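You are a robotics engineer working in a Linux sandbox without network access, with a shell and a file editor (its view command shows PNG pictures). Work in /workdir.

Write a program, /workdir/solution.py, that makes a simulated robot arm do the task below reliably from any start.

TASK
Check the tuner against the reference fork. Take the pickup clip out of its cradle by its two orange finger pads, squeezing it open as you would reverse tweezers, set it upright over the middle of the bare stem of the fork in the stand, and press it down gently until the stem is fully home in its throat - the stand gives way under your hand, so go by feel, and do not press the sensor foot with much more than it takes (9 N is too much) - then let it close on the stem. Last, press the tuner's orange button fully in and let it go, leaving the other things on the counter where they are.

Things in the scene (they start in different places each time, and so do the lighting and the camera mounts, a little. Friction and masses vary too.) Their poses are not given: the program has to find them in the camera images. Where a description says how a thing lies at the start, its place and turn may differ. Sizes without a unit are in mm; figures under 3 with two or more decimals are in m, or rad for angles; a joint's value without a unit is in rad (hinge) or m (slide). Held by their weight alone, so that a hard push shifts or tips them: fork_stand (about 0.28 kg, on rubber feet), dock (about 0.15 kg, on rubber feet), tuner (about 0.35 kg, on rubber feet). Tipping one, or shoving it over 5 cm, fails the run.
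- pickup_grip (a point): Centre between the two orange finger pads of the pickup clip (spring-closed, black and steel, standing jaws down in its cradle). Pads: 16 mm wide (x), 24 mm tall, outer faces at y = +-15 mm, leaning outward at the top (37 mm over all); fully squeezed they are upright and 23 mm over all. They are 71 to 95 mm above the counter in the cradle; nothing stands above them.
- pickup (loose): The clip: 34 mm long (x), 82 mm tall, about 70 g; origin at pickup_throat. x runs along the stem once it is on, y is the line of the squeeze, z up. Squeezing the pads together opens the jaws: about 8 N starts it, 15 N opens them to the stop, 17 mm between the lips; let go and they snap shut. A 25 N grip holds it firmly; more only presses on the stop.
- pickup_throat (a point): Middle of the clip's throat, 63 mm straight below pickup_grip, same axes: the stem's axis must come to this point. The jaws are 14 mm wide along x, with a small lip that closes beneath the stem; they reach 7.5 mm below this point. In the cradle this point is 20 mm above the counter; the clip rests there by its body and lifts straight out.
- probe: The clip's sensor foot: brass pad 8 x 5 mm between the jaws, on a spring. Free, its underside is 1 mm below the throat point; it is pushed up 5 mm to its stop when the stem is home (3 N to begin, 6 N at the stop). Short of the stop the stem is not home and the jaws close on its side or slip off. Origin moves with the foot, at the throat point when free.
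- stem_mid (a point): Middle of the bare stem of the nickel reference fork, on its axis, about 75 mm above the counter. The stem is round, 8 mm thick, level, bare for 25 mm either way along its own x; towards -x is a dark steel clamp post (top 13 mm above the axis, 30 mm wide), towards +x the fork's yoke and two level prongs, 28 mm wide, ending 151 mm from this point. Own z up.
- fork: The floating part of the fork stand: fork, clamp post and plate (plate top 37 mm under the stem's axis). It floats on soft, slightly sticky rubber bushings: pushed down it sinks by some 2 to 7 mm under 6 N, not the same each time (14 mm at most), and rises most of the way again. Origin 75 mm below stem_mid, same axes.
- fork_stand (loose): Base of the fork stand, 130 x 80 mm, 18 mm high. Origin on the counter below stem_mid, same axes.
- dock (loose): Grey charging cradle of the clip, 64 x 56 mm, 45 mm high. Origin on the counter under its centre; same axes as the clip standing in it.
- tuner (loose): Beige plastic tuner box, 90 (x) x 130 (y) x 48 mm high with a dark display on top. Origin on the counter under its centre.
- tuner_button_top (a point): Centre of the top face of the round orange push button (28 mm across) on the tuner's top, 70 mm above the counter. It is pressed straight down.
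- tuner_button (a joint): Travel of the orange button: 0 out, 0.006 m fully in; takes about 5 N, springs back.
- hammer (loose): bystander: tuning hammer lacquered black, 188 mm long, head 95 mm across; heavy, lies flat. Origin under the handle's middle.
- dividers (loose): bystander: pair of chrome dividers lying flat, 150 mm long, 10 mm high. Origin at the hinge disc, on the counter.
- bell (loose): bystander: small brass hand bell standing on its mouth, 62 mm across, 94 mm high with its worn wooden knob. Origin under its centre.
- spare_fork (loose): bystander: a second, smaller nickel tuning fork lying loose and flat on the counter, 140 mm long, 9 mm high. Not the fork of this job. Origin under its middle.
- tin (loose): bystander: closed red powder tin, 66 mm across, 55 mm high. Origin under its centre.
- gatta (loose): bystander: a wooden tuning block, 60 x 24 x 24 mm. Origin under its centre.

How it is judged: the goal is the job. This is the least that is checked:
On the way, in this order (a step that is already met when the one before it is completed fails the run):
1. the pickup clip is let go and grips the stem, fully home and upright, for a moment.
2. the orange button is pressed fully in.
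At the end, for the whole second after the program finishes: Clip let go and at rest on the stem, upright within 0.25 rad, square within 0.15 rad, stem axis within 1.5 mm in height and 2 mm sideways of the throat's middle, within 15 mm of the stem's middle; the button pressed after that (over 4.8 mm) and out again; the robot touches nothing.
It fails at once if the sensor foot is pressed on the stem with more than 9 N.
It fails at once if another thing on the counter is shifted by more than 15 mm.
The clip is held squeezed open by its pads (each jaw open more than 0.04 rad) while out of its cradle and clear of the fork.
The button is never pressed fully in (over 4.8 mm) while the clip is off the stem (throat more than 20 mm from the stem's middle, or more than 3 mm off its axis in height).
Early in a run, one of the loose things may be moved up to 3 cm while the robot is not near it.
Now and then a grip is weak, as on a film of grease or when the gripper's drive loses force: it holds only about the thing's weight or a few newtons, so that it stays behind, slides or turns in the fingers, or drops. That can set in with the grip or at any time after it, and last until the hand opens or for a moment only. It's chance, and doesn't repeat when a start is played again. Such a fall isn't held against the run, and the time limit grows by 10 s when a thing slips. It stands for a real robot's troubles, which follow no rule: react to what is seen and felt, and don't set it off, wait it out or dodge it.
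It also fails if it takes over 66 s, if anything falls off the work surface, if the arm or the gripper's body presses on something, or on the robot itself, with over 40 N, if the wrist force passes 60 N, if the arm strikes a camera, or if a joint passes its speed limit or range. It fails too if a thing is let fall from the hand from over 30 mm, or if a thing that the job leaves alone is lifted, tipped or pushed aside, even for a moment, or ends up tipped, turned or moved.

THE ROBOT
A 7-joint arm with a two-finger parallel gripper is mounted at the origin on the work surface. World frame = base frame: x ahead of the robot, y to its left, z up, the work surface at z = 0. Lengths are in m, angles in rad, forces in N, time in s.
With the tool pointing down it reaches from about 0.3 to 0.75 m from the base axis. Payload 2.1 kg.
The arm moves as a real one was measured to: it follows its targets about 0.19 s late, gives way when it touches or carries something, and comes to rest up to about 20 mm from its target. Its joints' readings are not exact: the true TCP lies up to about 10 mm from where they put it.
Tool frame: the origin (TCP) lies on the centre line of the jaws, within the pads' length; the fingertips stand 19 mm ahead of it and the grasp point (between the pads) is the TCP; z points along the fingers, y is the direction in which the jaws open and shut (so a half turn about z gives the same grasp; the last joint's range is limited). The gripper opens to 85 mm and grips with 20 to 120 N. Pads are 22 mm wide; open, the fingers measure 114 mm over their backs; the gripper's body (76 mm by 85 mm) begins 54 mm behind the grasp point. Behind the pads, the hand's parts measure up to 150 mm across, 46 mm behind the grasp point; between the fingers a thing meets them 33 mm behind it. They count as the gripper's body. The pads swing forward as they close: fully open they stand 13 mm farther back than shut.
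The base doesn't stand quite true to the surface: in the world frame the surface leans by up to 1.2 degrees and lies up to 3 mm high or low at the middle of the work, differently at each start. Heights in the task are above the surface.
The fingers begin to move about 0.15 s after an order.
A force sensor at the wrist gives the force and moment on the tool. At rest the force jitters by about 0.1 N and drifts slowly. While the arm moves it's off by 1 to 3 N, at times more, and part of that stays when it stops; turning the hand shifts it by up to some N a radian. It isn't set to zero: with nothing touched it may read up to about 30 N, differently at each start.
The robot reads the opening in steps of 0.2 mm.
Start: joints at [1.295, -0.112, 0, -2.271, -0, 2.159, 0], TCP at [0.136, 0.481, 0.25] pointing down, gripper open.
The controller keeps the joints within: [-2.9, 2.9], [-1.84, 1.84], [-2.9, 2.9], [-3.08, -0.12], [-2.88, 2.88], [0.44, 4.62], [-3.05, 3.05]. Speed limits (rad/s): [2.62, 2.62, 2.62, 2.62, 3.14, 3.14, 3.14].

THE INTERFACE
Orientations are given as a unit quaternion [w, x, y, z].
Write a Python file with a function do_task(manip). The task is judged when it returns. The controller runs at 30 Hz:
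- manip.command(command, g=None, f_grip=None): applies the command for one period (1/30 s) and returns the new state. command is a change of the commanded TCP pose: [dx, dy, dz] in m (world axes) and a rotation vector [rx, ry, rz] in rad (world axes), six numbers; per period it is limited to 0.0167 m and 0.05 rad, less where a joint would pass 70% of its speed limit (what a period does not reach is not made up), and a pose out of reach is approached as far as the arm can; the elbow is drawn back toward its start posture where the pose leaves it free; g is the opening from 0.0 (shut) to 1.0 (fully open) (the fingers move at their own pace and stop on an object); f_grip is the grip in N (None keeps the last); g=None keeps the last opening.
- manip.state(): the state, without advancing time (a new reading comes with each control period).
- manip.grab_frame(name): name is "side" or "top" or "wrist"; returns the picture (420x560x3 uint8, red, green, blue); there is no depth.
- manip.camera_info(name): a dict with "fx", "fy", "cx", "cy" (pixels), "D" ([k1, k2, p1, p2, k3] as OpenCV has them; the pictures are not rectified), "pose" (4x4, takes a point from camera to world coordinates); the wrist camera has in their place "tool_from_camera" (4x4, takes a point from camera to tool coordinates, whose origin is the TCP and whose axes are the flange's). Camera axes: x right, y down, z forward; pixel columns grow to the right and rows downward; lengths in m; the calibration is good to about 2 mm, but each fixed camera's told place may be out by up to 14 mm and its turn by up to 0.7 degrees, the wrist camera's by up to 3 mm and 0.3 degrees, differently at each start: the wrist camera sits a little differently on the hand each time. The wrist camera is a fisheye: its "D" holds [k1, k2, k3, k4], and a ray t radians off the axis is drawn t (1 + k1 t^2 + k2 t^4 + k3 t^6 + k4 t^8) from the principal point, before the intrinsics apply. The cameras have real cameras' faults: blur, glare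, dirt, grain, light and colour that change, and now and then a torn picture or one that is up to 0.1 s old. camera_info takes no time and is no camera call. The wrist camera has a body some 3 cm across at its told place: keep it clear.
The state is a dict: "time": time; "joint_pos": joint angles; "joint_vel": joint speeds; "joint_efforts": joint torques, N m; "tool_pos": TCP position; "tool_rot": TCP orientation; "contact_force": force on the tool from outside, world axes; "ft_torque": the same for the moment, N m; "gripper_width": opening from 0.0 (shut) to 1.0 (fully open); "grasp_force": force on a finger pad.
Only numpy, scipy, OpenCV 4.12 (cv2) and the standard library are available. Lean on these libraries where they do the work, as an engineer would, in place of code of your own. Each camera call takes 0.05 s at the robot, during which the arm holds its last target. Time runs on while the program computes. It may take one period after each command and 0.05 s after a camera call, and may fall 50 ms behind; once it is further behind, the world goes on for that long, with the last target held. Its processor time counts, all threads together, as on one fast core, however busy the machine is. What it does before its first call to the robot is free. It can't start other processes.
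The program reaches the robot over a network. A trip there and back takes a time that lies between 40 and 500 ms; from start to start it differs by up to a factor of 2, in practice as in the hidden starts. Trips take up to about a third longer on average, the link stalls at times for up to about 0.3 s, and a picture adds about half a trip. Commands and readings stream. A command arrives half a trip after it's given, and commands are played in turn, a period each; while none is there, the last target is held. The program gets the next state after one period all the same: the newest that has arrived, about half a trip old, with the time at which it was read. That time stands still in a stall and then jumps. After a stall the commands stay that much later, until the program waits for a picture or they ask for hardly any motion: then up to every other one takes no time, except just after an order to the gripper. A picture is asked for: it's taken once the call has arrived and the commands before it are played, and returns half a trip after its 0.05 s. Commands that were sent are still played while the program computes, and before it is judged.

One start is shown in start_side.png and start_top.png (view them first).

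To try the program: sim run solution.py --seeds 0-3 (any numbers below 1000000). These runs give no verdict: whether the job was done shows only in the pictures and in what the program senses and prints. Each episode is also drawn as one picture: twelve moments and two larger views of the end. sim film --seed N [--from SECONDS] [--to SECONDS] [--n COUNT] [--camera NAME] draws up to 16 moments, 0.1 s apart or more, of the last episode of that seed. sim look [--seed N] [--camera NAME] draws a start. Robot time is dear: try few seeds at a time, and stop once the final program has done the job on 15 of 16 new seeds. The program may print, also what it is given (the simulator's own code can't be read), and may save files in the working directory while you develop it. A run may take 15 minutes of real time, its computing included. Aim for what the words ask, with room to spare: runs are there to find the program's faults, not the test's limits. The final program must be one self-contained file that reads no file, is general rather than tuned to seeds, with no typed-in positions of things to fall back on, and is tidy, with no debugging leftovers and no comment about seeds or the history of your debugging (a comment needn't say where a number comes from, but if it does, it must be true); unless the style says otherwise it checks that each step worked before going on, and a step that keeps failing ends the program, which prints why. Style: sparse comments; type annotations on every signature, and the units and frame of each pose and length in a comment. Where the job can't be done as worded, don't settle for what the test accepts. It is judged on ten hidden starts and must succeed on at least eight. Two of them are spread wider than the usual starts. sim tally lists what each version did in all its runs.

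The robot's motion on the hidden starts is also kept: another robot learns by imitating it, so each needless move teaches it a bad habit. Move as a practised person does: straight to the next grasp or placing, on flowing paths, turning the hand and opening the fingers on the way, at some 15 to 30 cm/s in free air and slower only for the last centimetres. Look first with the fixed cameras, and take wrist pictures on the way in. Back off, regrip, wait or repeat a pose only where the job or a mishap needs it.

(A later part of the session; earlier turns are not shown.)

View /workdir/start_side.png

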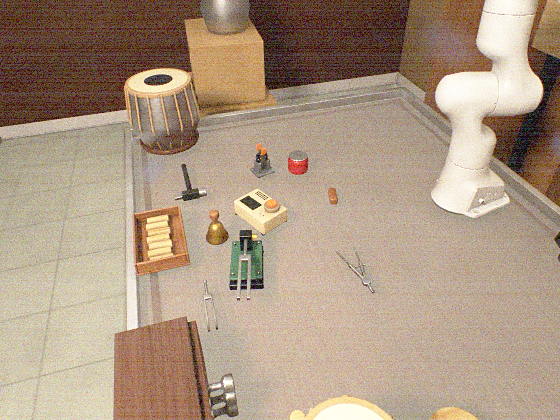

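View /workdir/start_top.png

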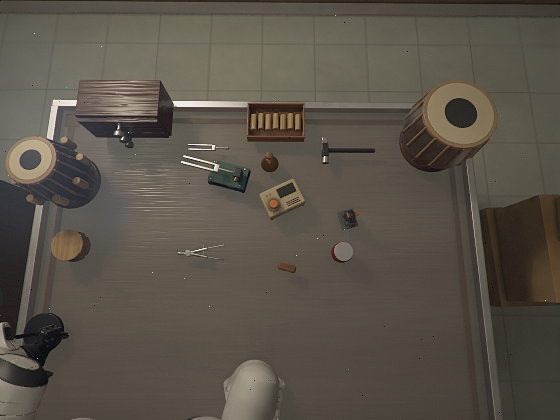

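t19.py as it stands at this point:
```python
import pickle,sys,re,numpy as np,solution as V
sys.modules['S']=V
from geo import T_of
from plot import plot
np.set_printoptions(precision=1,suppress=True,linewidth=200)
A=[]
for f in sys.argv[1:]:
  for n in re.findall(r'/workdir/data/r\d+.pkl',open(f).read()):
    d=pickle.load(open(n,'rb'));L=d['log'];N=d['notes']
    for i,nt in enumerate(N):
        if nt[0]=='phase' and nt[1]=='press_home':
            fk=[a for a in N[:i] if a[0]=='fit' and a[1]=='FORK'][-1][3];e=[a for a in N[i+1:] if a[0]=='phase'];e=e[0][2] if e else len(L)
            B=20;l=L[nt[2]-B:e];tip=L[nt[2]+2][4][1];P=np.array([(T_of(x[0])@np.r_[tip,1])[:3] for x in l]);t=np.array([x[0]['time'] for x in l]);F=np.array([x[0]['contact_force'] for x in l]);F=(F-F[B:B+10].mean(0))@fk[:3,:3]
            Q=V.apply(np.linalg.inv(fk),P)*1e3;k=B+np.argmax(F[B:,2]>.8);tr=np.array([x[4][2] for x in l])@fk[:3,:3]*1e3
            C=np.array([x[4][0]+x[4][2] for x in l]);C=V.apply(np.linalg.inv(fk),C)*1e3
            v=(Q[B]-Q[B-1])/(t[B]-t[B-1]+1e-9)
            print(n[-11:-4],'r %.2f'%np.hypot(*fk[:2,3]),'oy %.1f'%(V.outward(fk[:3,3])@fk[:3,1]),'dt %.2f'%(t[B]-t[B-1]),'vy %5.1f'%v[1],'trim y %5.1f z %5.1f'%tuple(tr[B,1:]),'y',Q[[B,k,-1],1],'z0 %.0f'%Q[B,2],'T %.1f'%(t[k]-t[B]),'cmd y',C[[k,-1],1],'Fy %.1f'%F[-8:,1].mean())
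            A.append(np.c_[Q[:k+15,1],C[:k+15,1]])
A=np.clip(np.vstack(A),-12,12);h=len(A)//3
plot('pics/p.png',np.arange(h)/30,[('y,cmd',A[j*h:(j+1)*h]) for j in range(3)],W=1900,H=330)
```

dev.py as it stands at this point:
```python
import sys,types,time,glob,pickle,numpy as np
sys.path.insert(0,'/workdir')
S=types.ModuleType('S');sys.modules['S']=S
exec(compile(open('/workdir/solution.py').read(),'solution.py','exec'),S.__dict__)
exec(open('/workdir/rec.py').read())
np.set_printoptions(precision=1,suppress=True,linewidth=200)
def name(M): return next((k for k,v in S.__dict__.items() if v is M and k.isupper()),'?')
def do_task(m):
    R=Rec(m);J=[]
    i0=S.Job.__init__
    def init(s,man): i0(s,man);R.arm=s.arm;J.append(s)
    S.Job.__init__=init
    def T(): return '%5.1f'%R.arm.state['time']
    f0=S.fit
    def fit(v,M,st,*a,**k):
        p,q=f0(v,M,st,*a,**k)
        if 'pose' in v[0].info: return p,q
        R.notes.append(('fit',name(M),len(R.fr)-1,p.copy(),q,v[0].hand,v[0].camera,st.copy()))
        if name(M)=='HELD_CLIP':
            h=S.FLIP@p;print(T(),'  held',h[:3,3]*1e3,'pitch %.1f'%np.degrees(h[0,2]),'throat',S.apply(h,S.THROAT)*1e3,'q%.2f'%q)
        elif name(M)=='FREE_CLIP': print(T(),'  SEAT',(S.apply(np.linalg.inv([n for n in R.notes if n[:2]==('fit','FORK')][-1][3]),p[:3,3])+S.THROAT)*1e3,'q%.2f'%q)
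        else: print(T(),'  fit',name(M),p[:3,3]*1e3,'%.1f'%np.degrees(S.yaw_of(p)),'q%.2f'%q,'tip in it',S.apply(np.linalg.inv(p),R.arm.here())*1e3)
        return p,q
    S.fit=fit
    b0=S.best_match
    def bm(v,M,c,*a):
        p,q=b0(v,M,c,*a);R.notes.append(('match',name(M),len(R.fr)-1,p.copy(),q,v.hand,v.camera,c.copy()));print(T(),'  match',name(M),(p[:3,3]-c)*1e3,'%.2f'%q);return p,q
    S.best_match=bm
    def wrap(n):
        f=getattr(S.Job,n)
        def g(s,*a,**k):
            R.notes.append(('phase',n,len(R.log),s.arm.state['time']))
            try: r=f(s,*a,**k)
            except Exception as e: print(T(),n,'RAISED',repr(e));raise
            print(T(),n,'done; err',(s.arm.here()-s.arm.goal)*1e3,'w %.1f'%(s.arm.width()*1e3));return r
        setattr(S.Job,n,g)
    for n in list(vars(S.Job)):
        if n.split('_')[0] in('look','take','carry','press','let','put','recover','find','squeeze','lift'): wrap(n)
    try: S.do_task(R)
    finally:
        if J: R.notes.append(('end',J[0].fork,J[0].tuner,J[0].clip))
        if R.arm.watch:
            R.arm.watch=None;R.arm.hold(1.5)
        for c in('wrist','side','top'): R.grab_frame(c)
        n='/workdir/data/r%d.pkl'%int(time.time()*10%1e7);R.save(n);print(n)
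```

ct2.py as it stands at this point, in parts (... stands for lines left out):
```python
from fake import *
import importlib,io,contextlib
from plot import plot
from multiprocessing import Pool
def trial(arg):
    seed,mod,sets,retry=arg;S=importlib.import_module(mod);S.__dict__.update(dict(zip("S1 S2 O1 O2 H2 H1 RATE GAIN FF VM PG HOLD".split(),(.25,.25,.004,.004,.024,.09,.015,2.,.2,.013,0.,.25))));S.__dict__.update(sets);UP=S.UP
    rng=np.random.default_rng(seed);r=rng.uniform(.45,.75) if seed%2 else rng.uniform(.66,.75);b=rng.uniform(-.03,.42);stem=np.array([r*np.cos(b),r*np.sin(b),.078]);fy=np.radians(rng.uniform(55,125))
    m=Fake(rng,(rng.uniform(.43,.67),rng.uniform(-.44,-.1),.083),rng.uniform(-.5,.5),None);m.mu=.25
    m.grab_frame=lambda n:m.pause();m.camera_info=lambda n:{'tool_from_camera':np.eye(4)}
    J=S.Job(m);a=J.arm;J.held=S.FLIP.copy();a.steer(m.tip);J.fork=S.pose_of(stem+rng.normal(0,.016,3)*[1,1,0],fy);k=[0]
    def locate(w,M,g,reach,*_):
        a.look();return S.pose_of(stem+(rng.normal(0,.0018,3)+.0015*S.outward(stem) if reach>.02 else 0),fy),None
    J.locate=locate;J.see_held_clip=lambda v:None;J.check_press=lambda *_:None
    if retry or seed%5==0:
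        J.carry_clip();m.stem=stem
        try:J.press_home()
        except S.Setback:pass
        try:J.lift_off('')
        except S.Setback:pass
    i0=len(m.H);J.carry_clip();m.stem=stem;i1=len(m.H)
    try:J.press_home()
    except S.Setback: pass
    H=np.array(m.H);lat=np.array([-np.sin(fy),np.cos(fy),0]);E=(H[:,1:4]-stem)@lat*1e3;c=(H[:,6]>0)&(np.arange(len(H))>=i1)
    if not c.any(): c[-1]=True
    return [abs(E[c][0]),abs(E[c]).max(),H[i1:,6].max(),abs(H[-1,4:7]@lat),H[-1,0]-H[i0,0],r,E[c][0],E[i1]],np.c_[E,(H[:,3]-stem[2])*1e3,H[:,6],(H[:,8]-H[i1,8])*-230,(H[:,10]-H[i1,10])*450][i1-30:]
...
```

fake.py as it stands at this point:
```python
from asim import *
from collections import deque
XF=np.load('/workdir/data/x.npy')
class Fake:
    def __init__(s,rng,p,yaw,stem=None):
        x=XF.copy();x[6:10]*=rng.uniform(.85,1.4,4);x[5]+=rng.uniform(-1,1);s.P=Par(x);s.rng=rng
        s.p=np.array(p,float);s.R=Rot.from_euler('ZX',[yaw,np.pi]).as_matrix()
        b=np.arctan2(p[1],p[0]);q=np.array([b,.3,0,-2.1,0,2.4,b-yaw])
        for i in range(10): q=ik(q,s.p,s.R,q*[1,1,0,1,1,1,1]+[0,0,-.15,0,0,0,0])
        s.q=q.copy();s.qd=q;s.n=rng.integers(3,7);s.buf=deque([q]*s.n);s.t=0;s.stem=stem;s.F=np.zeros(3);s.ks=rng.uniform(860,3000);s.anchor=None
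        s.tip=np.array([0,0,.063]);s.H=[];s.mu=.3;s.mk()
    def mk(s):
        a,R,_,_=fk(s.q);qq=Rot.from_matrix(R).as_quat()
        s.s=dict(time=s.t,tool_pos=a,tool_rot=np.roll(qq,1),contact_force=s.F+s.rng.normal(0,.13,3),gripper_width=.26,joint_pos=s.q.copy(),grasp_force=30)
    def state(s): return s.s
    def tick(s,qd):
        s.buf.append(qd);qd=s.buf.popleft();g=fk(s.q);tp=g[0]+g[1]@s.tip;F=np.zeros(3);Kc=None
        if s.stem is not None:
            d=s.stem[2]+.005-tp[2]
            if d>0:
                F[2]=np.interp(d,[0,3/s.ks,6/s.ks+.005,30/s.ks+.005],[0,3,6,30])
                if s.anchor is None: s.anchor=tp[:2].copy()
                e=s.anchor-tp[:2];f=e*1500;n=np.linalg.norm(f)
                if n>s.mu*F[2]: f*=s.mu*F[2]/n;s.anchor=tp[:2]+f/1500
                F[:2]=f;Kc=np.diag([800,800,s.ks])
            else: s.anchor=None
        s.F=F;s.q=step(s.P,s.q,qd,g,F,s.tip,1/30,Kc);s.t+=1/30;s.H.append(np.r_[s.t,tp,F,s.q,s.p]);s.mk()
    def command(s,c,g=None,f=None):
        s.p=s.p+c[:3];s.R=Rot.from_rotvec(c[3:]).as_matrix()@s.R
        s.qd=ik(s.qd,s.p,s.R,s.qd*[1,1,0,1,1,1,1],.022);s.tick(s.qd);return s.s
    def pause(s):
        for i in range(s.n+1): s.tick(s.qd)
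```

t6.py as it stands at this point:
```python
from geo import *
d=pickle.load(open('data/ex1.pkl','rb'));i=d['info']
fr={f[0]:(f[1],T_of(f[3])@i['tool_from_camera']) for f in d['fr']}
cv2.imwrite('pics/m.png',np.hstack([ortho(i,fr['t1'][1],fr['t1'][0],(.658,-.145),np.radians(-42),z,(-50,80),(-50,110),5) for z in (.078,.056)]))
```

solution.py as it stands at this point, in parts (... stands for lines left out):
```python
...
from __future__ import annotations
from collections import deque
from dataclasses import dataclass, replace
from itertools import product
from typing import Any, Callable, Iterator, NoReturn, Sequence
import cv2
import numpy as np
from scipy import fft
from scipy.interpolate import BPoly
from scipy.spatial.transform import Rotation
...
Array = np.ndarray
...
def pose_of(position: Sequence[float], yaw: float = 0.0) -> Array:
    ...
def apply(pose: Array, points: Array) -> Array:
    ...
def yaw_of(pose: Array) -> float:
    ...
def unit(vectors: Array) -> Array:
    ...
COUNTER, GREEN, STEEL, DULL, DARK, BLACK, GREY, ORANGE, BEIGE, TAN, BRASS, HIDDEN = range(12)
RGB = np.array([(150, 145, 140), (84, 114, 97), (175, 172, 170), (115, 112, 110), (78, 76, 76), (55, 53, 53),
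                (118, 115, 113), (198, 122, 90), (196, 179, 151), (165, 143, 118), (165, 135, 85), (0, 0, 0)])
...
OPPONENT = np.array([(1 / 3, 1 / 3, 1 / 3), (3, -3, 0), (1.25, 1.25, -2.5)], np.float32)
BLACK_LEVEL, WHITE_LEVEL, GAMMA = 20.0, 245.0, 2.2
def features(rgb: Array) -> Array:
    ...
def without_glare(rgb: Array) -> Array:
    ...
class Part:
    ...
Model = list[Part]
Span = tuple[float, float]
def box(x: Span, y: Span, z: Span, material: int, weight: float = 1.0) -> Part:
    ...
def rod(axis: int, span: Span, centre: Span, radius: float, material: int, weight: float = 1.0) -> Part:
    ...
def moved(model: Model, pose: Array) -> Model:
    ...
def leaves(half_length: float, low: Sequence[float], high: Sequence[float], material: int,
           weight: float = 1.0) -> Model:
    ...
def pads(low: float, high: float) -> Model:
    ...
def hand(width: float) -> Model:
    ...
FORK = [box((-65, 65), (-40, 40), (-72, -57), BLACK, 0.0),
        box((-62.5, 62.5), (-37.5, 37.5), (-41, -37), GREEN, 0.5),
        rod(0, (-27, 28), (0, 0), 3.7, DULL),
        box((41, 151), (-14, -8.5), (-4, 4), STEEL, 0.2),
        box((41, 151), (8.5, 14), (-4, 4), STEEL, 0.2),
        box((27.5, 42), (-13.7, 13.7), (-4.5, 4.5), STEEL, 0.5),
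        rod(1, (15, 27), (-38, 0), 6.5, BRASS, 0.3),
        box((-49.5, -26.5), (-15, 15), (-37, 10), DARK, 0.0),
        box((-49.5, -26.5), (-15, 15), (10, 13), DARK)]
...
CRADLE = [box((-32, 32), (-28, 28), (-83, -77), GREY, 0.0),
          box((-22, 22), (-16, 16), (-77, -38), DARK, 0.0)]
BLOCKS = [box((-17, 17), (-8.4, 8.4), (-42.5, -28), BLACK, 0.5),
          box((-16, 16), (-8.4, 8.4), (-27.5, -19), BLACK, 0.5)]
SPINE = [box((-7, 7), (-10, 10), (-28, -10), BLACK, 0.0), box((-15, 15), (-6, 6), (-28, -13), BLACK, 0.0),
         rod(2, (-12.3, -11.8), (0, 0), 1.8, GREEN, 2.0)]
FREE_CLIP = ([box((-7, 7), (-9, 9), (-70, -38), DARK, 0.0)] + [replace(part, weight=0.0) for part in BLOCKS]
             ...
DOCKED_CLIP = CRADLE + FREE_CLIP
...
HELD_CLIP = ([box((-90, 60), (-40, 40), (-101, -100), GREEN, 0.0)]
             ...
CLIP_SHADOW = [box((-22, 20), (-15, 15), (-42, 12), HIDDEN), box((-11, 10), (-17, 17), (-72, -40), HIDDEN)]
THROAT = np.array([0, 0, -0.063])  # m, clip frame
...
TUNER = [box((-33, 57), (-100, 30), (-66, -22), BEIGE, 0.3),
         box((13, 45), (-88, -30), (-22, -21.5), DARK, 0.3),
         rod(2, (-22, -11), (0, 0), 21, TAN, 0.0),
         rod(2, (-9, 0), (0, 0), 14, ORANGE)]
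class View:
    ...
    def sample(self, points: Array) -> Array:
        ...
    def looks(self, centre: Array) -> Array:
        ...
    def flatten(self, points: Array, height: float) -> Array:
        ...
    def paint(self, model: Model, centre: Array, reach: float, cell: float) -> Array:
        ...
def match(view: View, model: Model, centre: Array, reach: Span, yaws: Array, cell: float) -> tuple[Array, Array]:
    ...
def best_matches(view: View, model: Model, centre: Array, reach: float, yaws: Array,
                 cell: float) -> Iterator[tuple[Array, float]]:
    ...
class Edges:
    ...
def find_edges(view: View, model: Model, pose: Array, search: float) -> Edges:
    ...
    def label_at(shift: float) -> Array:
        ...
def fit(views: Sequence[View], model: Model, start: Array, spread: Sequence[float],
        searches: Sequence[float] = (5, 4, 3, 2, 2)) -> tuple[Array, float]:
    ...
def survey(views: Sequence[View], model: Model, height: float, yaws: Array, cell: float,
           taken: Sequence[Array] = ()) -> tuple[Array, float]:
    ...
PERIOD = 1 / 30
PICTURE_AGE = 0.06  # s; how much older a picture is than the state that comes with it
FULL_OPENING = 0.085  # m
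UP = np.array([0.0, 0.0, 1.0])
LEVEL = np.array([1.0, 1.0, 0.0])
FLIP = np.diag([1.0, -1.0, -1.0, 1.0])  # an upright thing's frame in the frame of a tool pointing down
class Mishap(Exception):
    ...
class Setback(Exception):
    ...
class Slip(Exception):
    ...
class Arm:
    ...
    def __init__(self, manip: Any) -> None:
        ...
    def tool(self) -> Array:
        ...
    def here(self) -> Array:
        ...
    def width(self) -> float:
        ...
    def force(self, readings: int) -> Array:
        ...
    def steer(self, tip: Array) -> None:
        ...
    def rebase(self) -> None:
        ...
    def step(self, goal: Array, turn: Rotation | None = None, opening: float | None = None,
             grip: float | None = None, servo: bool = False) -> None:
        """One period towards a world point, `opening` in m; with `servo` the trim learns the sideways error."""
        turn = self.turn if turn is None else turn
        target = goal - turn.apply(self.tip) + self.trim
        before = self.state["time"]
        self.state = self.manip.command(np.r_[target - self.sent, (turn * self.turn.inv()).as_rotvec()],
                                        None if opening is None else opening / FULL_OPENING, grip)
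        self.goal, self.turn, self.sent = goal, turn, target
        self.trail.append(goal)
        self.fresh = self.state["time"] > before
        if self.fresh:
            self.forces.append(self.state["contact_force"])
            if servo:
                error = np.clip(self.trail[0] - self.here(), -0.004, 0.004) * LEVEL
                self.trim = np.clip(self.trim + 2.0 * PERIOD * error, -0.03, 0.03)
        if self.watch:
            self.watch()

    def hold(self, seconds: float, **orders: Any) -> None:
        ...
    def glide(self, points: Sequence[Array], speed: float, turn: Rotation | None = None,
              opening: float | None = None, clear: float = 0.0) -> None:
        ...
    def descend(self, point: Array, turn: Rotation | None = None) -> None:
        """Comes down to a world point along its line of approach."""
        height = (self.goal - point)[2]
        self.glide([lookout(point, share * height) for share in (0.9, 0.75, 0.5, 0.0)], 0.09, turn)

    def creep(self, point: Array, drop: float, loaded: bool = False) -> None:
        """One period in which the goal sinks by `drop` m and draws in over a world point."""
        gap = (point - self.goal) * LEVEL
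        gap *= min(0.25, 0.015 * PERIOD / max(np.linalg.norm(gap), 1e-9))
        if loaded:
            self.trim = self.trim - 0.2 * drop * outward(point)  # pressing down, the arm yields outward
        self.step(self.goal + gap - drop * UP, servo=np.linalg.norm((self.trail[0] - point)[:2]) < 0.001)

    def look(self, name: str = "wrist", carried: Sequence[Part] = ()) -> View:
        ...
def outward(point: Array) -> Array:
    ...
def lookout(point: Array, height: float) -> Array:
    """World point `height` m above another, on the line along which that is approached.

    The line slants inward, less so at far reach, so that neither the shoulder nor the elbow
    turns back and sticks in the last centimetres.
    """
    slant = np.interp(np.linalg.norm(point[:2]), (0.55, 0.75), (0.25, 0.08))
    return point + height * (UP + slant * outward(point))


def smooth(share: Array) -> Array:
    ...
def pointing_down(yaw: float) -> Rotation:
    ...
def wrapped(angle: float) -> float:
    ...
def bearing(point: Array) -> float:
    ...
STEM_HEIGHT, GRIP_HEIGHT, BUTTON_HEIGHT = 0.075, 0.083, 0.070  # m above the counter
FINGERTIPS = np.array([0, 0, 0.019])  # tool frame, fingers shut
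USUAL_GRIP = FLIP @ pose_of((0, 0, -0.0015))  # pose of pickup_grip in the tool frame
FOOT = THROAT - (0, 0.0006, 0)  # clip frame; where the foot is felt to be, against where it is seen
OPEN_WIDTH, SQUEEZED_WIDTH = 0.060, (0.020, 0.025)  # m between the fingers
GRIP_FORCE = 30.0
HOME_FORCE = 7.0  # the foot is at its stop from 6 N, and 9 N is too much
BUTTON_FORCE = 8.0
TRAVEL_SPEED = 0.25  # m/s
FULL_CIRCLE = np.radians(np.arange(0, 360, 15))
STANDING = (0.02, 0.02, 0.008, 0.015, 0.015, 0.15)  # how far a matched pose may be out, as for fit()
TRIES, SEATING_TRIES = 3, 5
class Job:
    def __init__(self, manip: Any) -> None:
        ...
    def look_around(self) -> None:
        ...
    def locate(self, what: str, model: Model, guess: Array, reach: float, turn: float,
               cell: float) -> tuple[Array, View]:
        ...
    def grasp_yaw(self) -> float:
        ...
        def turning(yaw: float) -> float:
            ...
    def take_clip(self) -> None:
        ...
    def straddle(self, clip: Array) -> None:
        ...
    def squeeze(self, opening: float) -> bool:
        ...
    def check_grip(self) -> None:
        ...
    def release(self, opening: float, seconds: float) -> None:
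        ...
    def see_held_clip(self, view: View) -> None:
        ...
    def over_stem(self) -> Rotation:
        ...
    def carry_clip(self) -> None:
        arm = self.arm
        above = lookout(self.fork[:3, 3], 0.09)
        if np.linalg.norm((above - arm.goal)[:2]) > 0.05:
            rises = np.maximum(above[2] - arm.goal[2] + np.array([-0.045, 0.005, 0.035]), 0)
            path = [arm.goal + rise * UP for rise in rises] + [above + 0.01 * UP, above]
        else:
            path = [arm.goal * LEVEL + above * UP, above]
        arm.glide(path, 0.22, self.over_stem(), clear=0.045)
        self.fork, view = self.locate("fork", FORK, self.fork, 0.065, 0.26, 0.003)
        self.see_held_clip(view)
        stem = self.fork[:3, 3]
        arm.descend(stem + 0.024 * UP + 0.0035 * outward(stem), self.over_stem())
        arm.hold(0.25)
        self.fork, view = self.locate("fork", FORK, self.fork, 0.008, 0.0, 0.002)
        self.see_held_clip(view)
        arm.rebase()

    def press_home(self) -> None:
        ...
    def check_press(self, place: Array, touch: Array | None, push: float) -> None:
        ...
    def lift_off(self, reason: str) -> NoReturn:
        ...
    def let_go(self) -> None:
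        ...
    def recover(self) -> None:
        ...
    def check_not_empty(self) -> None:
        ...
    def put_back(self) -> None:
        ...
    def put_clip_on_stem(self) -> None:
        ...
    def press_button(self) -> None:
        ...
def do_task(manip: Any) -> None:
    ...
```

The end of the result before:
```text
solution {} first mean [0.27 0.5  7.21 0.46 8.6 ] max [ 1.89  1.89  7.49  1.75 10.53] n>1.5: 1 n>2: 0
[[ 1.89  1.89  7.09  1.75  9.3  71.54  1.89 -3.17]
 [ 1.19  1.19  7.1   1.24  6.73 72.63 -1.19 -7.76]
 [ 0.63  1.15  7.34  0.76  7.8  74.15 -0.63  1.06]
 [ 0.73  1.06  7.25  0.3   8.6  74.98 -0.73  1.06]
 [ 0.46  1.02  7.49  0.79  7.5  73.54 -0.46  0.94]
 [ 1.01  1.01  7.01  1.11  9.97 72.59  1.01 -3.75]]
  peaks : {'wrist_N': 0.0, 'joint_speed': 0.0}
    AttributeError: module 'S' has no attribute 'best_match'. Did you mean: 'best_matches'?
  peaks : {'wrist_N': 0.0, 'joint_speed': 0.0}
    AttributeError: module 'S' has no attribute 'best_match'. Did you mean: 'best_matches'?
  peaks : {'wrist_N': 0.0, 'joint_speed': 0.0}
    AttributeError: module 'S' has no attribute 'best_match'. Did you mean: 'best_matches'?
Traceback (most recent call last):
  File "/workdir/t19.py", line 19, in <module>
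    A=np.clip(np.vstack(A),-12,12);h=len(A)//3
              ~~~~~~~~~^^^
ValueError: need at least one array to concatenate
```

```bash
cd /workdir && python3 - <<'EOF'
s=open('dev.py').read()
s=s.replace("b0=S.best_match\n","b0=S.best_matches\n").replace("S.best_match=bm","S.best_matches=bm")
s=s.replace("        p,q=b0(v,M,c,*a);R.notes","        for p,q in b0(v,M,c,*a): R.notes").replace("'%.2f'%q);return p,q\n    S.best","'%.2f'%q);yield p,q\n    S.best")
open('dev.py','w').write(s)
EOF
grep -n -A3 "b0=" dev.py; sim run dev.py --seeds 210,409,415 > out_r4.txt; cat out_r4.txt >> all.txt; grep -E "^seed.*ran|peaks|RAISED|Trying|slipped|SEAT|Stopped|press_button|Error" out_r4.txt | sed 's/(forces smoothed.*limit)//'; python3 t19.py out_r4.txt
```

```text
25:    b0=S.best_matches
26-    def bm(v,M,c,*a):
27-        for p,q in b0(v,M,c,*a): R.notes.append(('match',name(M),len(R.fr)-1,p.copy(),q,v.hand,v.camera,c.copy()));print(T(),'  match',name(M),(p[:3,3]-c)*1e3,'%.2f'%q);yield p,q
28-    S.best_matches=bm
seed 210: ran (33.78 s, 0.23 s of it while the program computed)
  peaks : {'wrist_N': 12.25, 'joint_speed': 0.31}
     16.7 lift_off RAISED Setback('the foot slid off the stem')
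     16.7 press_home RAISED Setback('the foot slid off the stem')
    Trying again: the foot slid off the stem.
     25.9   SEAT [-2.9 -0.3 -1.7] q0.94
     31.9 press_button done; err [  4.4   0.9 -26.7] w 0.0
seed 409: ran (24.86 s, 0.32 s of it while the program computed)
  peaks : {'wrist_N': 12.13, 'joint_speed': 0.25}
     18.1   SEAT [-4.2  0.1 -1. ] q0.99
     23.0 press_button done; err [  3.5   0.9 -28.4] w 0.0
seed 415: ran (26.46 s, 0.33 s of it while the program computed)
  peaks : {'wrist_N': 12.6, 'joint_speed': 0.37}
     19.7   SEAT [-3.4 -1.6 -0.8] q0.91
     24.5 press_button done; err [  3.5  -0.2 -30.1] w 0.0
2229291 r 0.73 oy -1.0 dt 0.19 vy  -4.8 trim y  -8.1 z   4.9 y [ 3.3  0.4 -1.7] z0 19 T 1.5 cmd y [-10.   -6.5] Fy 0.4
2229291 r 0.73 oy -1.0 dt 0.20 vy  -1.5 trim y  -1.8 z   4.3 y [-4.9  1.1  1.6] z0 23 T 1.9 cmd y [4.5 7.3] Fy -0.2
2229112 r 0.49 oy -1.0 dt 0.20 vy  -1.7 trim y  -4.0 z   1.7 y [ 1.7 -0.1 -0.5] z0 25 T 2.1 cmd y [-3.8  6.1] Fy -1.4
2229129 r 0.70 oy -1.0 dt 0.29 vy  -1.8 trim y   2.7 z   9.5 y [-9.5  1.4  1.1] z0 12 T 1.6 cmd y [2.3 0.5] Fy 0.3
```

```bash
cd /workdir && python3 - <<'EOF'
s=open('solution.py').read()
def rep(a,b):
    global s
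    assert s.count(a)==1,a;s=s.replace(a,b)
rep("(0.25, 0.08)","(S1,S2)");rep("(0.9, 0.75, 0.5, 0.0)], 0.09","CP], VD")
rep("stem + 0.024 * UP + 0.0035 * outward(stem), self.over_stem())\n        arm.hold(0.25)","stem + H2 * UP + O2 * outward(stem), self.over_stem())\n        arm.hold(HOLD)")
rep("lookout(self.fork[:3, 3], 0.09)","lookout(self.fork[:3, 3], H1)")
rep("0.015 * PERIOD","RATE * PERIOD");rep("2.0 * PERIOD * error","GAIN * PERIOD * error");rep("- 0.2 * drop","- FF * drop");rep("0, 0.013)","0, VM)")
rep("target = goal - turn.apply(self.tip) + self.trim","self.pp=getattr(self,'pp',0)*.7+.3*(np.clip(self.trail[0] - self.here(), -0.004, 0.004) * LEVEL*PG if servo else 0)\n        target = goal - turn.apply(self.tip) + self.trim+self.pp")
open('sp.py','w').write(s)
s=open('ct2.py').read()
import re
s=re.sub(r'S.__dict__.update\(dict\(zip.*?\)\)\)\);','S.__dict__.update(S1=.25,S2=.08,O2=.0035,H2=.024,H1=.09,RATE=.015,GAIN=2.,FF=.2,VM=.013,PG=0,HOLD=.25,CP=(.9,.75,.5,0),VD=.09);',s)
s=s.replace('rng.normal(0,.016,3)','rng.normal(0,.024,3)').replace('rng.uniform(.45,.75) if seed%2 else rng.uniform(.66,.75)','rng.uniform(.45,.75) if seed%3==0 else rng.uniform(.67,.75)').replace("if retry or seed%5==0","if retry")
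s=s.replace("'n>1.5","'y0 sd %.1f'%A[:,7].std(),'n>1.5")
open('ct2.py','w').write(s)
EOF
sed -i 's/rng.uniform(.85,1.4,4)/rng.uniform(1,1.5,4)/' fake.py
time OMP_NUM_THREADS=1 python3 ct2.py "[('sp',x) for x in [{},dict(S2=.14),dict(H1=.13),dict(H1=.13,S2=.14),dict(CP=(1,1,.9,.6,0)),dict(CP=(1,1,.9,.6,0),S2=.14),dict(H1=.12,CP=(1,1,.9,.6,0),S2=.12),dict(PG=.8),dict(PG=1.5),dict(FF=.35),dict(H2=.032),dict(H1=.12,CP=(1,1,.9,.6,0),S2=.12,PG=.8,FF=.3)]]"
```

```text
sp {} first mean [0.3  0.55 7.23 0.51 9.15] max [ 1.72  2.19  7.72  1.74 10.4 ] y0 sd 2.3 n>1.5: 3 n>2: 1
sp {'S2': 0.14} first mean [0.46 0.65 7.21 0.59 9.28] max [ 1.8   1.8   7.5   1.72 10.7 ] y0 sd 2.7 n>1.5: 2 n>2: 0
sp {'H1': 0.13} first mean [0.31 0.56 7.21 0.54 9.74] max [ 2.16  2.91  7.47  1.78 11.47] y0 sd 2.3 n>1.5: 6 n>2: 2
sp {'H1': 0.13, 'S2': 0.14} first mean [12.64 12.96  7.59  0.53  9.73] max [1210.07 1210.07   30.      1.71   11.67] y0 sd 68.2 n>1.5: 4 n>2: 3
sp {'CP': (1, 1, 0.9, 0.6, 0)} first mean [0.33 0.55 7.22 0.53 9.26] max [ 1.83  1.83  7.5   1.75 10.53] y0 sd 2.1 n>1.5: 2 n>2: 0
sp {'CP': (1, 1, 0.9, 0.6, 0), 'S2': 0.14} first mean [0.42 0.64 7.2  0.58 9.35] max [ 1.74  2.83  7.48  1.73 10.73] y0 sd 2.6 n>1.5: 3 n>2: 1
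sp {'H1': 0.12, 'CP': (1, 1, 0.9, 0.6, 0), 'S2': 0.12} first mean [6.36 7.85 7.43 0.51 9.64] max [608.36 734.46  30.     1.65  11.13] y0 sd 36.5 n>1.5: 1 n>2: 1
sp {'PG': 0.8} first mean [0.33 0.61 7.25 0.52 9.14] max [ 1.42  1.94  7.66  1.34 10.37] y0 sd 2.3 n>1.5: 1 n>2: 0
sp {'PG': 1.5} first mean [0.34 0.6  7.26 0.55 9.11] max [ 1.47  1.76  7.71  1.36 10.27] y0 sd 2.3 n>1.5: 2 n>2: 0
sp {'FF': 0.35} first mean [0.3  0.54 7.23 0.42 9.  ] max [ 1.72  1.99  7.7   1.29 10.2 ] y0 sd 2.3 n>1.5: 2 n>2: 0
sp {'H2': 0.032} first mean [0.47 0.78 7.24 0.63 9.67] max [ 2.67  2.85  7.86  1.75 10.83] y0 sd 2.6 n>1.5: 17 n>2: 9
sp {'H1': 0.12, 'CP': (1, 1, 0.9, 0.6, 0), 'S2': 0.12, 'PG': 0.8, 'FF': 0.3} first mean [6.34 7.84 7.46 0.41 9.53] max [608.36 734.46  30.     1.46  11.67] y0 sd 36.5 n>1.5: 1 n>2: 1
[[608.36 734.46  30.     0.     5.7   74.56 608.36 363.65]
 [  1.42   1.42   7.07   1.16   9.43  74.16   1.42  -1.95]
 [  1.32   1.32   7.39   1.46   9.3   69.09   1.32   4.22]
 [  1.25   1.25   7.06   1.01   9.67  72.93   1.25  -3.92]
 [  1.24   1.24   7.09   0.79  10.57  69.99   1.24  -5.07]
 [  1.19   1.19   7.1    0.62  10.57  71.92   1.19  -5.49]]

real	3m36.039s
user	13m8.435s
sys	0m0.419s
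```

```bash
cd /workdir && sed -n '/^def lookout/,/^def smooth/p;/    def locate/,/    def grasp_yaw/p;/    def take_clip/,/    def squeeze/p;/    def let_go/,/    def recover/p' solution.py; sim run solution.py --seeds 500-507 | tee out_500.txt | sed 's/(forces smoothed.*limit)//'
```

```text
def lookout(point: Array, height: float) -> Array:
    """World point `height` m above another, on the line along which that is approached.

    The line slants inward, less so at far reach, so that neither the shoulder nor the elbow
    turns back and sticks in the last centimetres.
    """
    slant = np.interp(np.linalg.norm(point[:2]), (0.55, 0.75), (0.25, 0.08))
    return point + height * (UP + slant * outward(point))


def smooth(share: Array) -> Array:
    def locate(self, what: str, model: Model, guess: Array, reach: float, turn: float,
               cell: float) -> tuple[Array, View]:
        """Pose of a thing within about `reach` m and `turn` rad of a guessed pose, and the wrist picture of it."""
        carried = [] if self.held is None else moved(CLIP_SHADOW, self.held)
        found = []
        for wider in range(1, TRIES + 1):
            view = self.arm.look(carried=carried)
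            yaws = yaw_of(guess) + 0.13 * np.arange(-round(wider * turn / 0.13), round(wider * turn / 0.13) + 1)
            for start, score in best_matches(view, model, guess[:3, 3], reach * np.sqrt(wider), yaws, cell):
                pose, confirmed = fit([view], model, start, STANDING)
                found.append((max(confirmed, score - 0.2), pose, view))
                if confirmed > 0.55:
                    break
            best = max(found, key=lambda entry: entry[0])
            if best[0] > 0.7 - 0.15 * (wider - 1):
                return best[1], best[2]
        raise Mishap(f"the wrist camera does not show the {what} where it should be")

    def grasp_yaw(self) -> float:
    def take_clip(self) -> None:
        arm = self.arm
        arm.steer(np.zeros(3))
        self.clip = pose_of(self.clip[:3, 3], self.grasp_yaw())
        above = lookout(self.clip[:3, 3], 0.08)
        path = [above]
        if np.linalg.norm((above - arm.goal)[:2]) > 0.2:
            middle = (arm.goal + above) / 2
            middle += outward(middle) * max(0.0, 0.38 - np.linalg.norm(middle[:2]))  # keeps off the arm's own base
            path = [middle + 0.03 * UP, above + 0.06 * UP, above]
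        arm.glide(path, TRAVEL_SPEED, pointing_down(yaw_of(self.clip)), OPEN_WIDTH)
        self.clip, _ = self.locate("clip", DOCKED_CLIP, self.clip, 0.065, 0.5, 0.002)
        grip = self.clip[:3, 3]
        arm.descend(grip + 0.018 * UP + 0.003 * outward(grip), pointing_down(yaw_of(self.clip)))
        arm.hold(0.25)
        self.clip, _ = self.locate("clip", DOCKED_CLIP, self.clip, 0.01, 0.0, 0.001)
        self.straddle(self.clip)
        if not self.squeeze(OPEN_WIDTH):
            raise Setback("the fingers missed the pads")

    def straddle(self, clip: Array) -> None:
        """Lowers the open fingers the last centimetres round the pads, given the pose of pickup_grip."""
        arm = self.arm
        arm.rebase()
        grip = clip[:3, 3]
        for _ in range(round(1.8 / PERIOD)):
            along, across, height = apply(np.linalg.inv(clip), arm.here())
            if abs(along) < 0.003 and abs(across) < 0.002 and height < 0.004:
                break
            drop = np.clip(0.2 * (arm.goal - grip)[2], 0, 0.04 * PERIOD)
            arm.creep(grip, drop + 0.003 * PERIOD * (height > 0.004))

    def squeeze(self, opening: float) -> bool:
    def let_go(self) -> None:
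        """Lets the clip close on the stem, and checks from above that it stands there fully shut."""
        arm = self.arm
        self.release(OPEN_WIDTH, 0.15)
        arm.glide([arm.here() + 0.055 * UP], 0.12)
        arm.hold(0.1)
        for _ in range(TRIES):
            view = arm.look()
            fork, _ = fit([view], FORK, self.fork, STANDING)
            yaws = np.array([yaw_of(fork)])
            start, score = next(best_matches(view, FREE_CLIP, apply(fork, -THROAT), 0.015, yaws, 0.001))
            clip, confirmed = fit([view], FREE_CLIP, start, STANDING)
            # Jaws that are not shut keep the pads closer together, so that these seem to be lower.
            offset = apply(np.linalg.inv(fork), clip[:3, 3]) + THROAT
            if confirmed > 0.5 and np.all(np.abs(offset) < (0.014, 0.012, 0.012)) and offset[2] > -0.0065:
                return
        if score < 0.4 or confirmed < 0.4:
            raise Mishap("the clip has toppled off the stem")
        arm.descend(lookout(start[:3, 3], 0.02))
        arm.hold(0.25)
        self.straddle(start)
        if not self.squeeze(OPEN_WIDTH):
            raise Mishap("the clip has toppled off the stem")
        raise Setback("the clip was not home on the stem")

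    def recover(self) -> None:
seed 500: ran (25.63 s, 0.38 s of it while the program computed)
  peaks : {'wrist_N': 14.11, 'joint_speed': 0.26}
seed 501: ran (25.53 s, 0.38 s of it while the program computed)
  peaks : {'wrist_N': 12.3, 'joint_speed': 0.34}
seed 502: ran (25.94 s, 0.39 s of it while the program computed)
  peaks : {'wrist_N': 14.21, 'joint_speed': 0.29}
seed 503: ran (30.4 s, 0.39 s of it while the program computed)
  peaks : {'wrist_N': 11.29, 'joint_speed': 0.31}
  printed:
    Trying again: the foot slid off the stem.
seed 504: ran (42.03 s, 0.66 s of it while the program computed)
  peaks : {'wrist_N': 13.23, 'joint_speed': 0.32}
  printed:
    The clip slipped: the clip slides up between the fingers.
seed 505: ran (25.2 s, 0.62 s of it while the program computed)
  peaks : {'wrist_N': 12.15, 'joint_speed': 0.36}
seed 506: ran (26.17 s, 0.72 s of it while the program computed)
  peaks : {'wrist_N': 10.26, 'joint_speed': 0.34}
seed 507: ran (26.81 s, 0.7 s of it while the program computed)
  peaks : {'wrist_N': 13.54, 'joint_speed': 0.26}
seed 500 drawn, picture: /workdir/pics/film_153_500.png
seed 501 drawn, picture: /workdir/pics/film_153_501.png
seed 502 drawn, picture: /workdir/pics/film_153_502.png
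seed 503 drawn, picture: /workdir/pics/film_153_503.png
seed 504 drawn, picture: /workdir/pics/film_153_504.png
seed 505 drawn, picture: /workdir/pics/film_153_505.png
seed 506 drawn, picture: /workdir/pics/film_153_506.png
seed 507 drawn, picture: /workdir/pics/film_153_507.png
8 run
```

```bash
cd /workdir && sim film --seed 504 --from 13 --to 35 --n 16 --camera wrist; sim run solution.py --seeds 508-515 | tee out_508.txt | sed 's/(forces smoothed.*limit)//'; sim tally | tail -4
```

View /workdir/pics/film_153_504.png

```text
picture: /workdir/pics/part_2_504.png
seed 508: ran (31.41 s, 0.29 s of it while the program computed)
  peaks : {'wrist_N': 12.27, 'joint_speed': 0.26}
  printed:
    Trying again: the foot is off the middle of the stem.
seed 509: ran (25.74 s, 0.44 s of it while the program computed)
  peaks : {'wrist_N': 14.06, 'joint_speed': 0.32}
seed 510: ran (25.05 s, 0.49 s of it while the program computed)
  peaks : {'wrist_N': 13.17, 'joint_speed': 0.3}
seed 511: ran (26.39 s, 0.47 s of it while the program computed)
  peaks : {'wrist_N': 10.49, 'joint_speed': 0.29}
seed 512: ran (25.67 s, 0.28 s of it while the program computed)
  peaks : {'wrist_N': 13.73, 'joint_speed': 0.27}
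seed 513: ran (25.53 s, 0.44 s of it while the program computed)
  peaks : {'wrist_N': 13.72, 'joint_speed': 0.34}
seed 514: ran (25.55 s, 0.36 s of it while the program computed)
  peaks : {'wrist_N': 11.1, 'joint_speed': 0.36}
seed 515: ran (27.27 s, 0.73 s of it while the program computed)
  peaks : {'wrist_N': 12.72, 'joint_speed': 0.26}
seed 508 drawn, picture: /workdir/pics/film_161_508.png
seed 509 drawn, picture: /workdir/pics/film_161_509.png
seed 510 drawn, picture: /workdir/pics/film_161_510.png
seed 511 drawn, picture: /workdir/pics/film_161_511.png
seed 512 drawn, picture: /workdir/pics/film_161_512.png
seed 513 drawn, picture: /workdir/pics/film_161_513.png
seed 514 drawn, picture: /workdir/pics/film_161_514.png
seed 515 drawn, picture: /workdir/pics/film_161_515.png
8 run
version 20, solution.py: 9 runs, on seeds 214,300-307; peak wrist force 14 N, highest fall 0 mm, largest shift of a thing to be left alone 3 mm
version 21, solution.py: 16 runs, on seeds 400-415; peak wrist force 15 N, highest fall 0 mm, largest shift of a thing to be left alone 3 mm
version 22, dev.py: 3 runs, on seeds 210,409,415; peak wrist force 13 N, highest fall 0 mm, largest shift of a thing to be left alone 3 mm
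version 23, solution.py as it stands: 16 runs, on seeds 500-515; peak wrist force 14 N, highest fall 0 mm, largest shift of a thing to be left alone 2 mm
```

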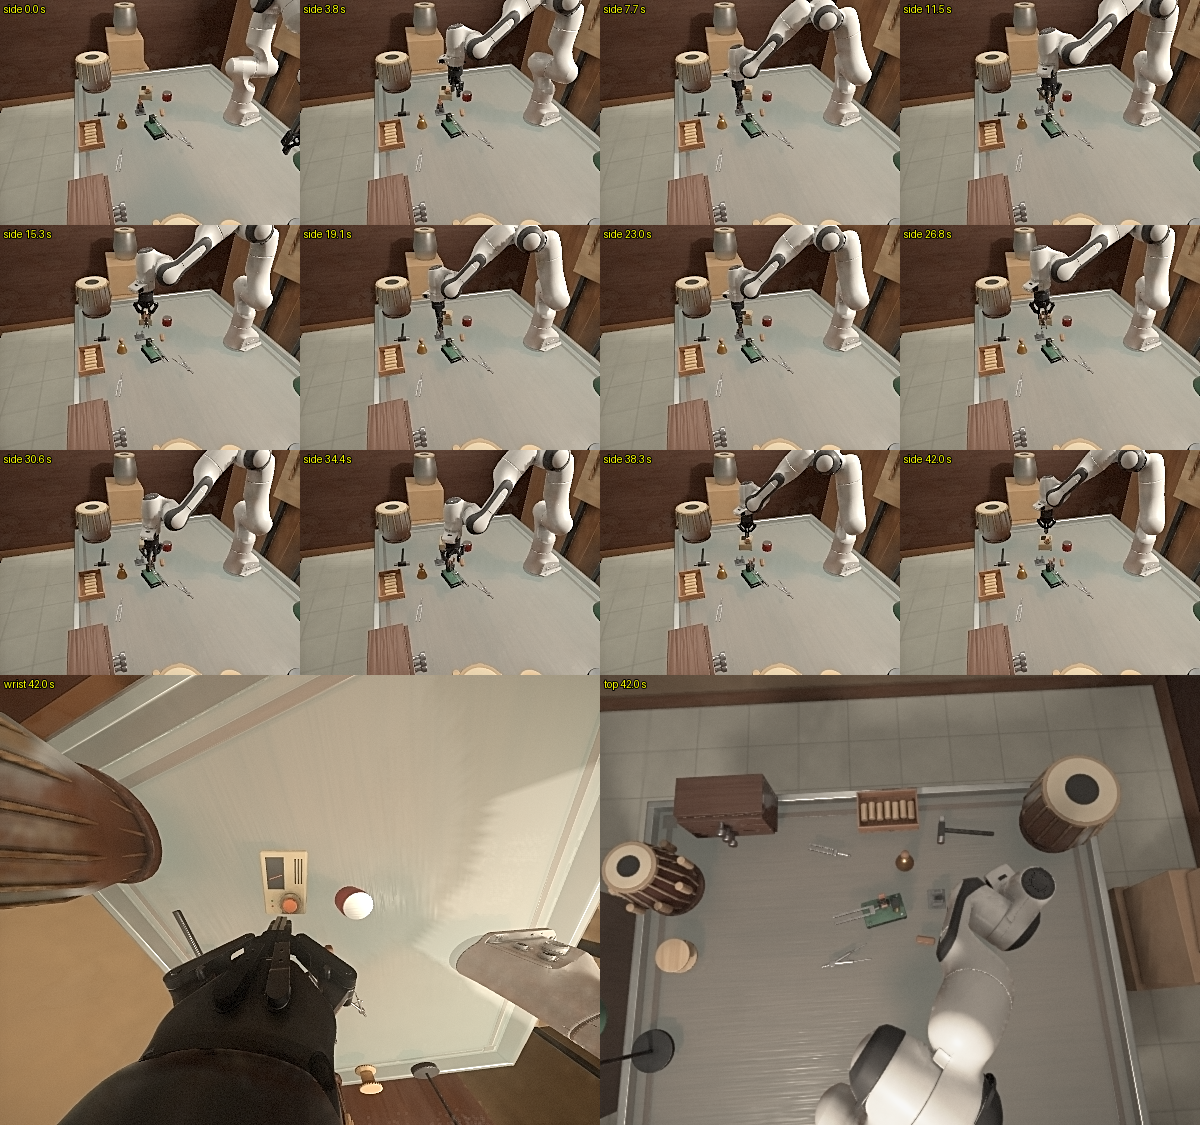

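```bash
cd /workdir && python3 - <<'EOF'
import cv2,glob,numpy as np
T=[]
for s in range(500,516):
    im=cv2.imread(glob.glob('pics/film_1[56]*_%d.png'%s)[0]);c=cv2.resize(im[520:650,990:1140],None,fx=3,fy=3,interpolation=cv2.INTER_CUBIC)
    cv2.putText(c,str(s),(5,22),0,.8,(0,255,255),2);T.append(c)
cv2.imwrite('pics/m.png',np.vstack([np.hstack(T[i:i+4]) for i in range(0,16,4)]))
EOF
python3 -m py_compile solution.py; grep -n -iE "seed|debug|todo|open\(" solution.py
```

View /workdir/pics/m.png

View /workdir/pics/part_2_504.png

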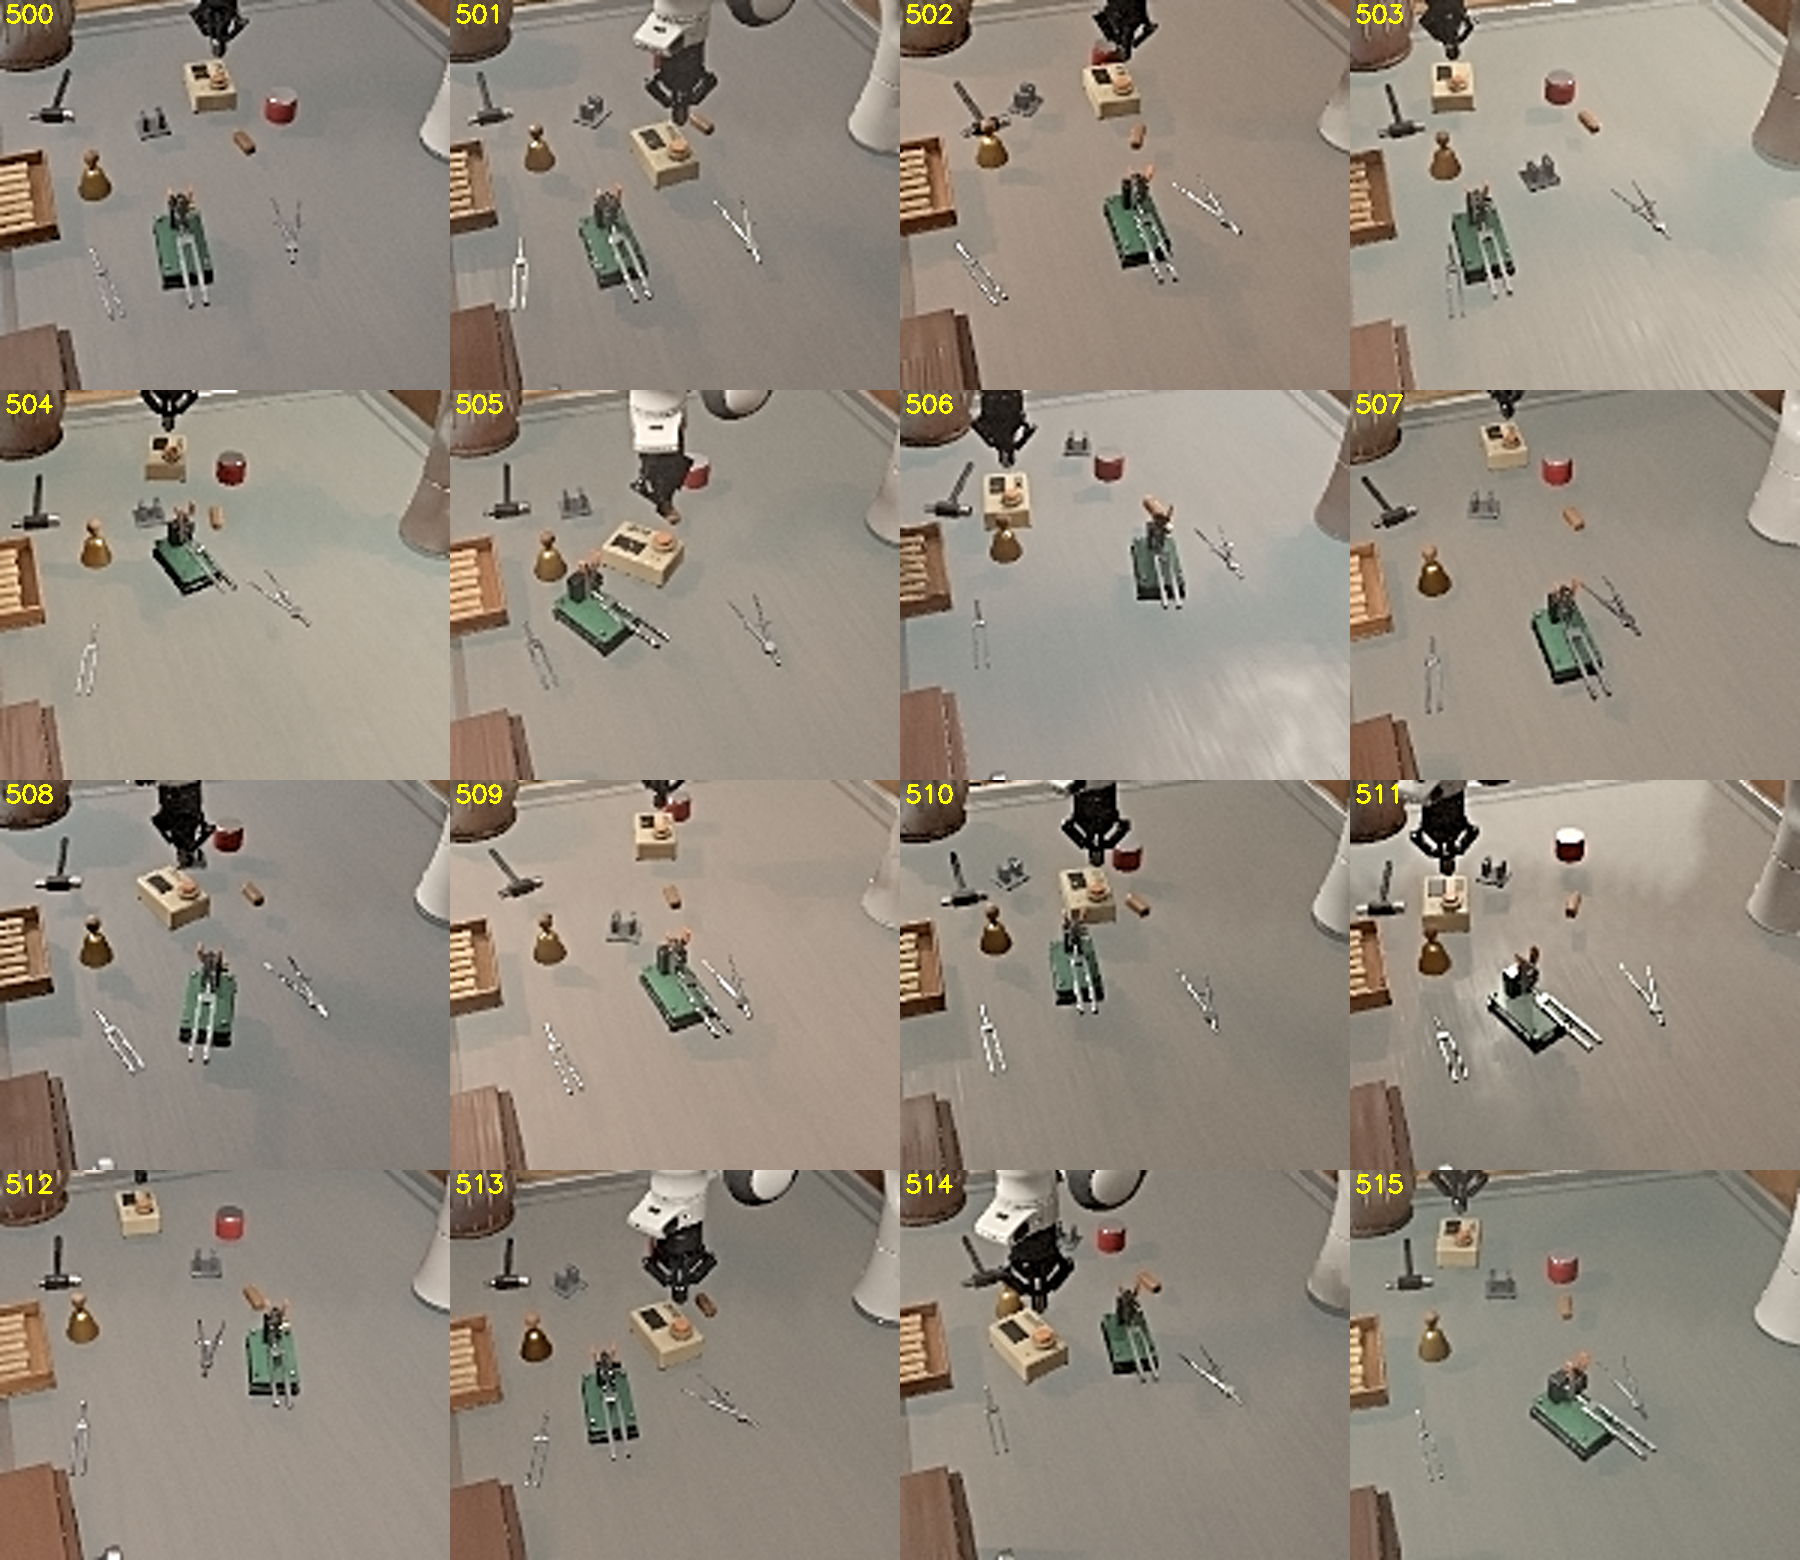

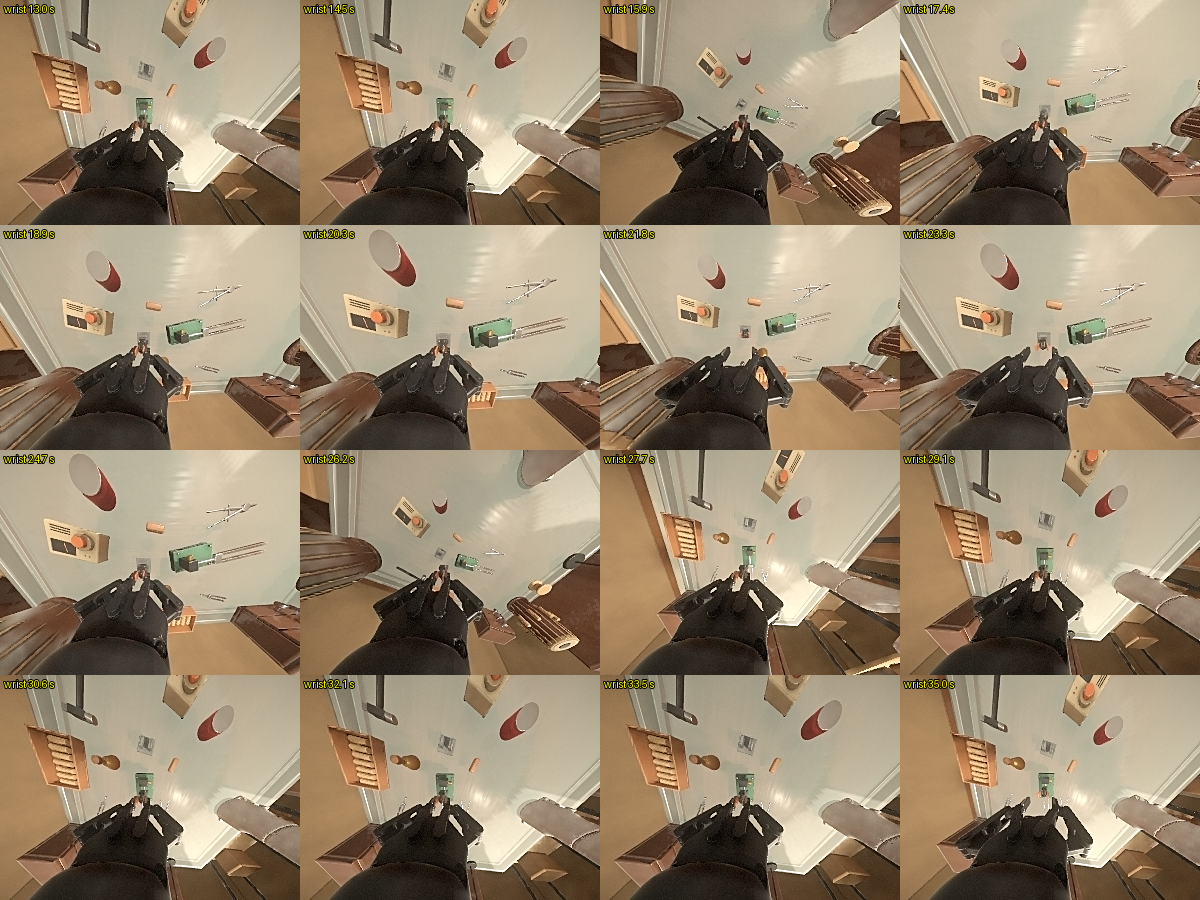

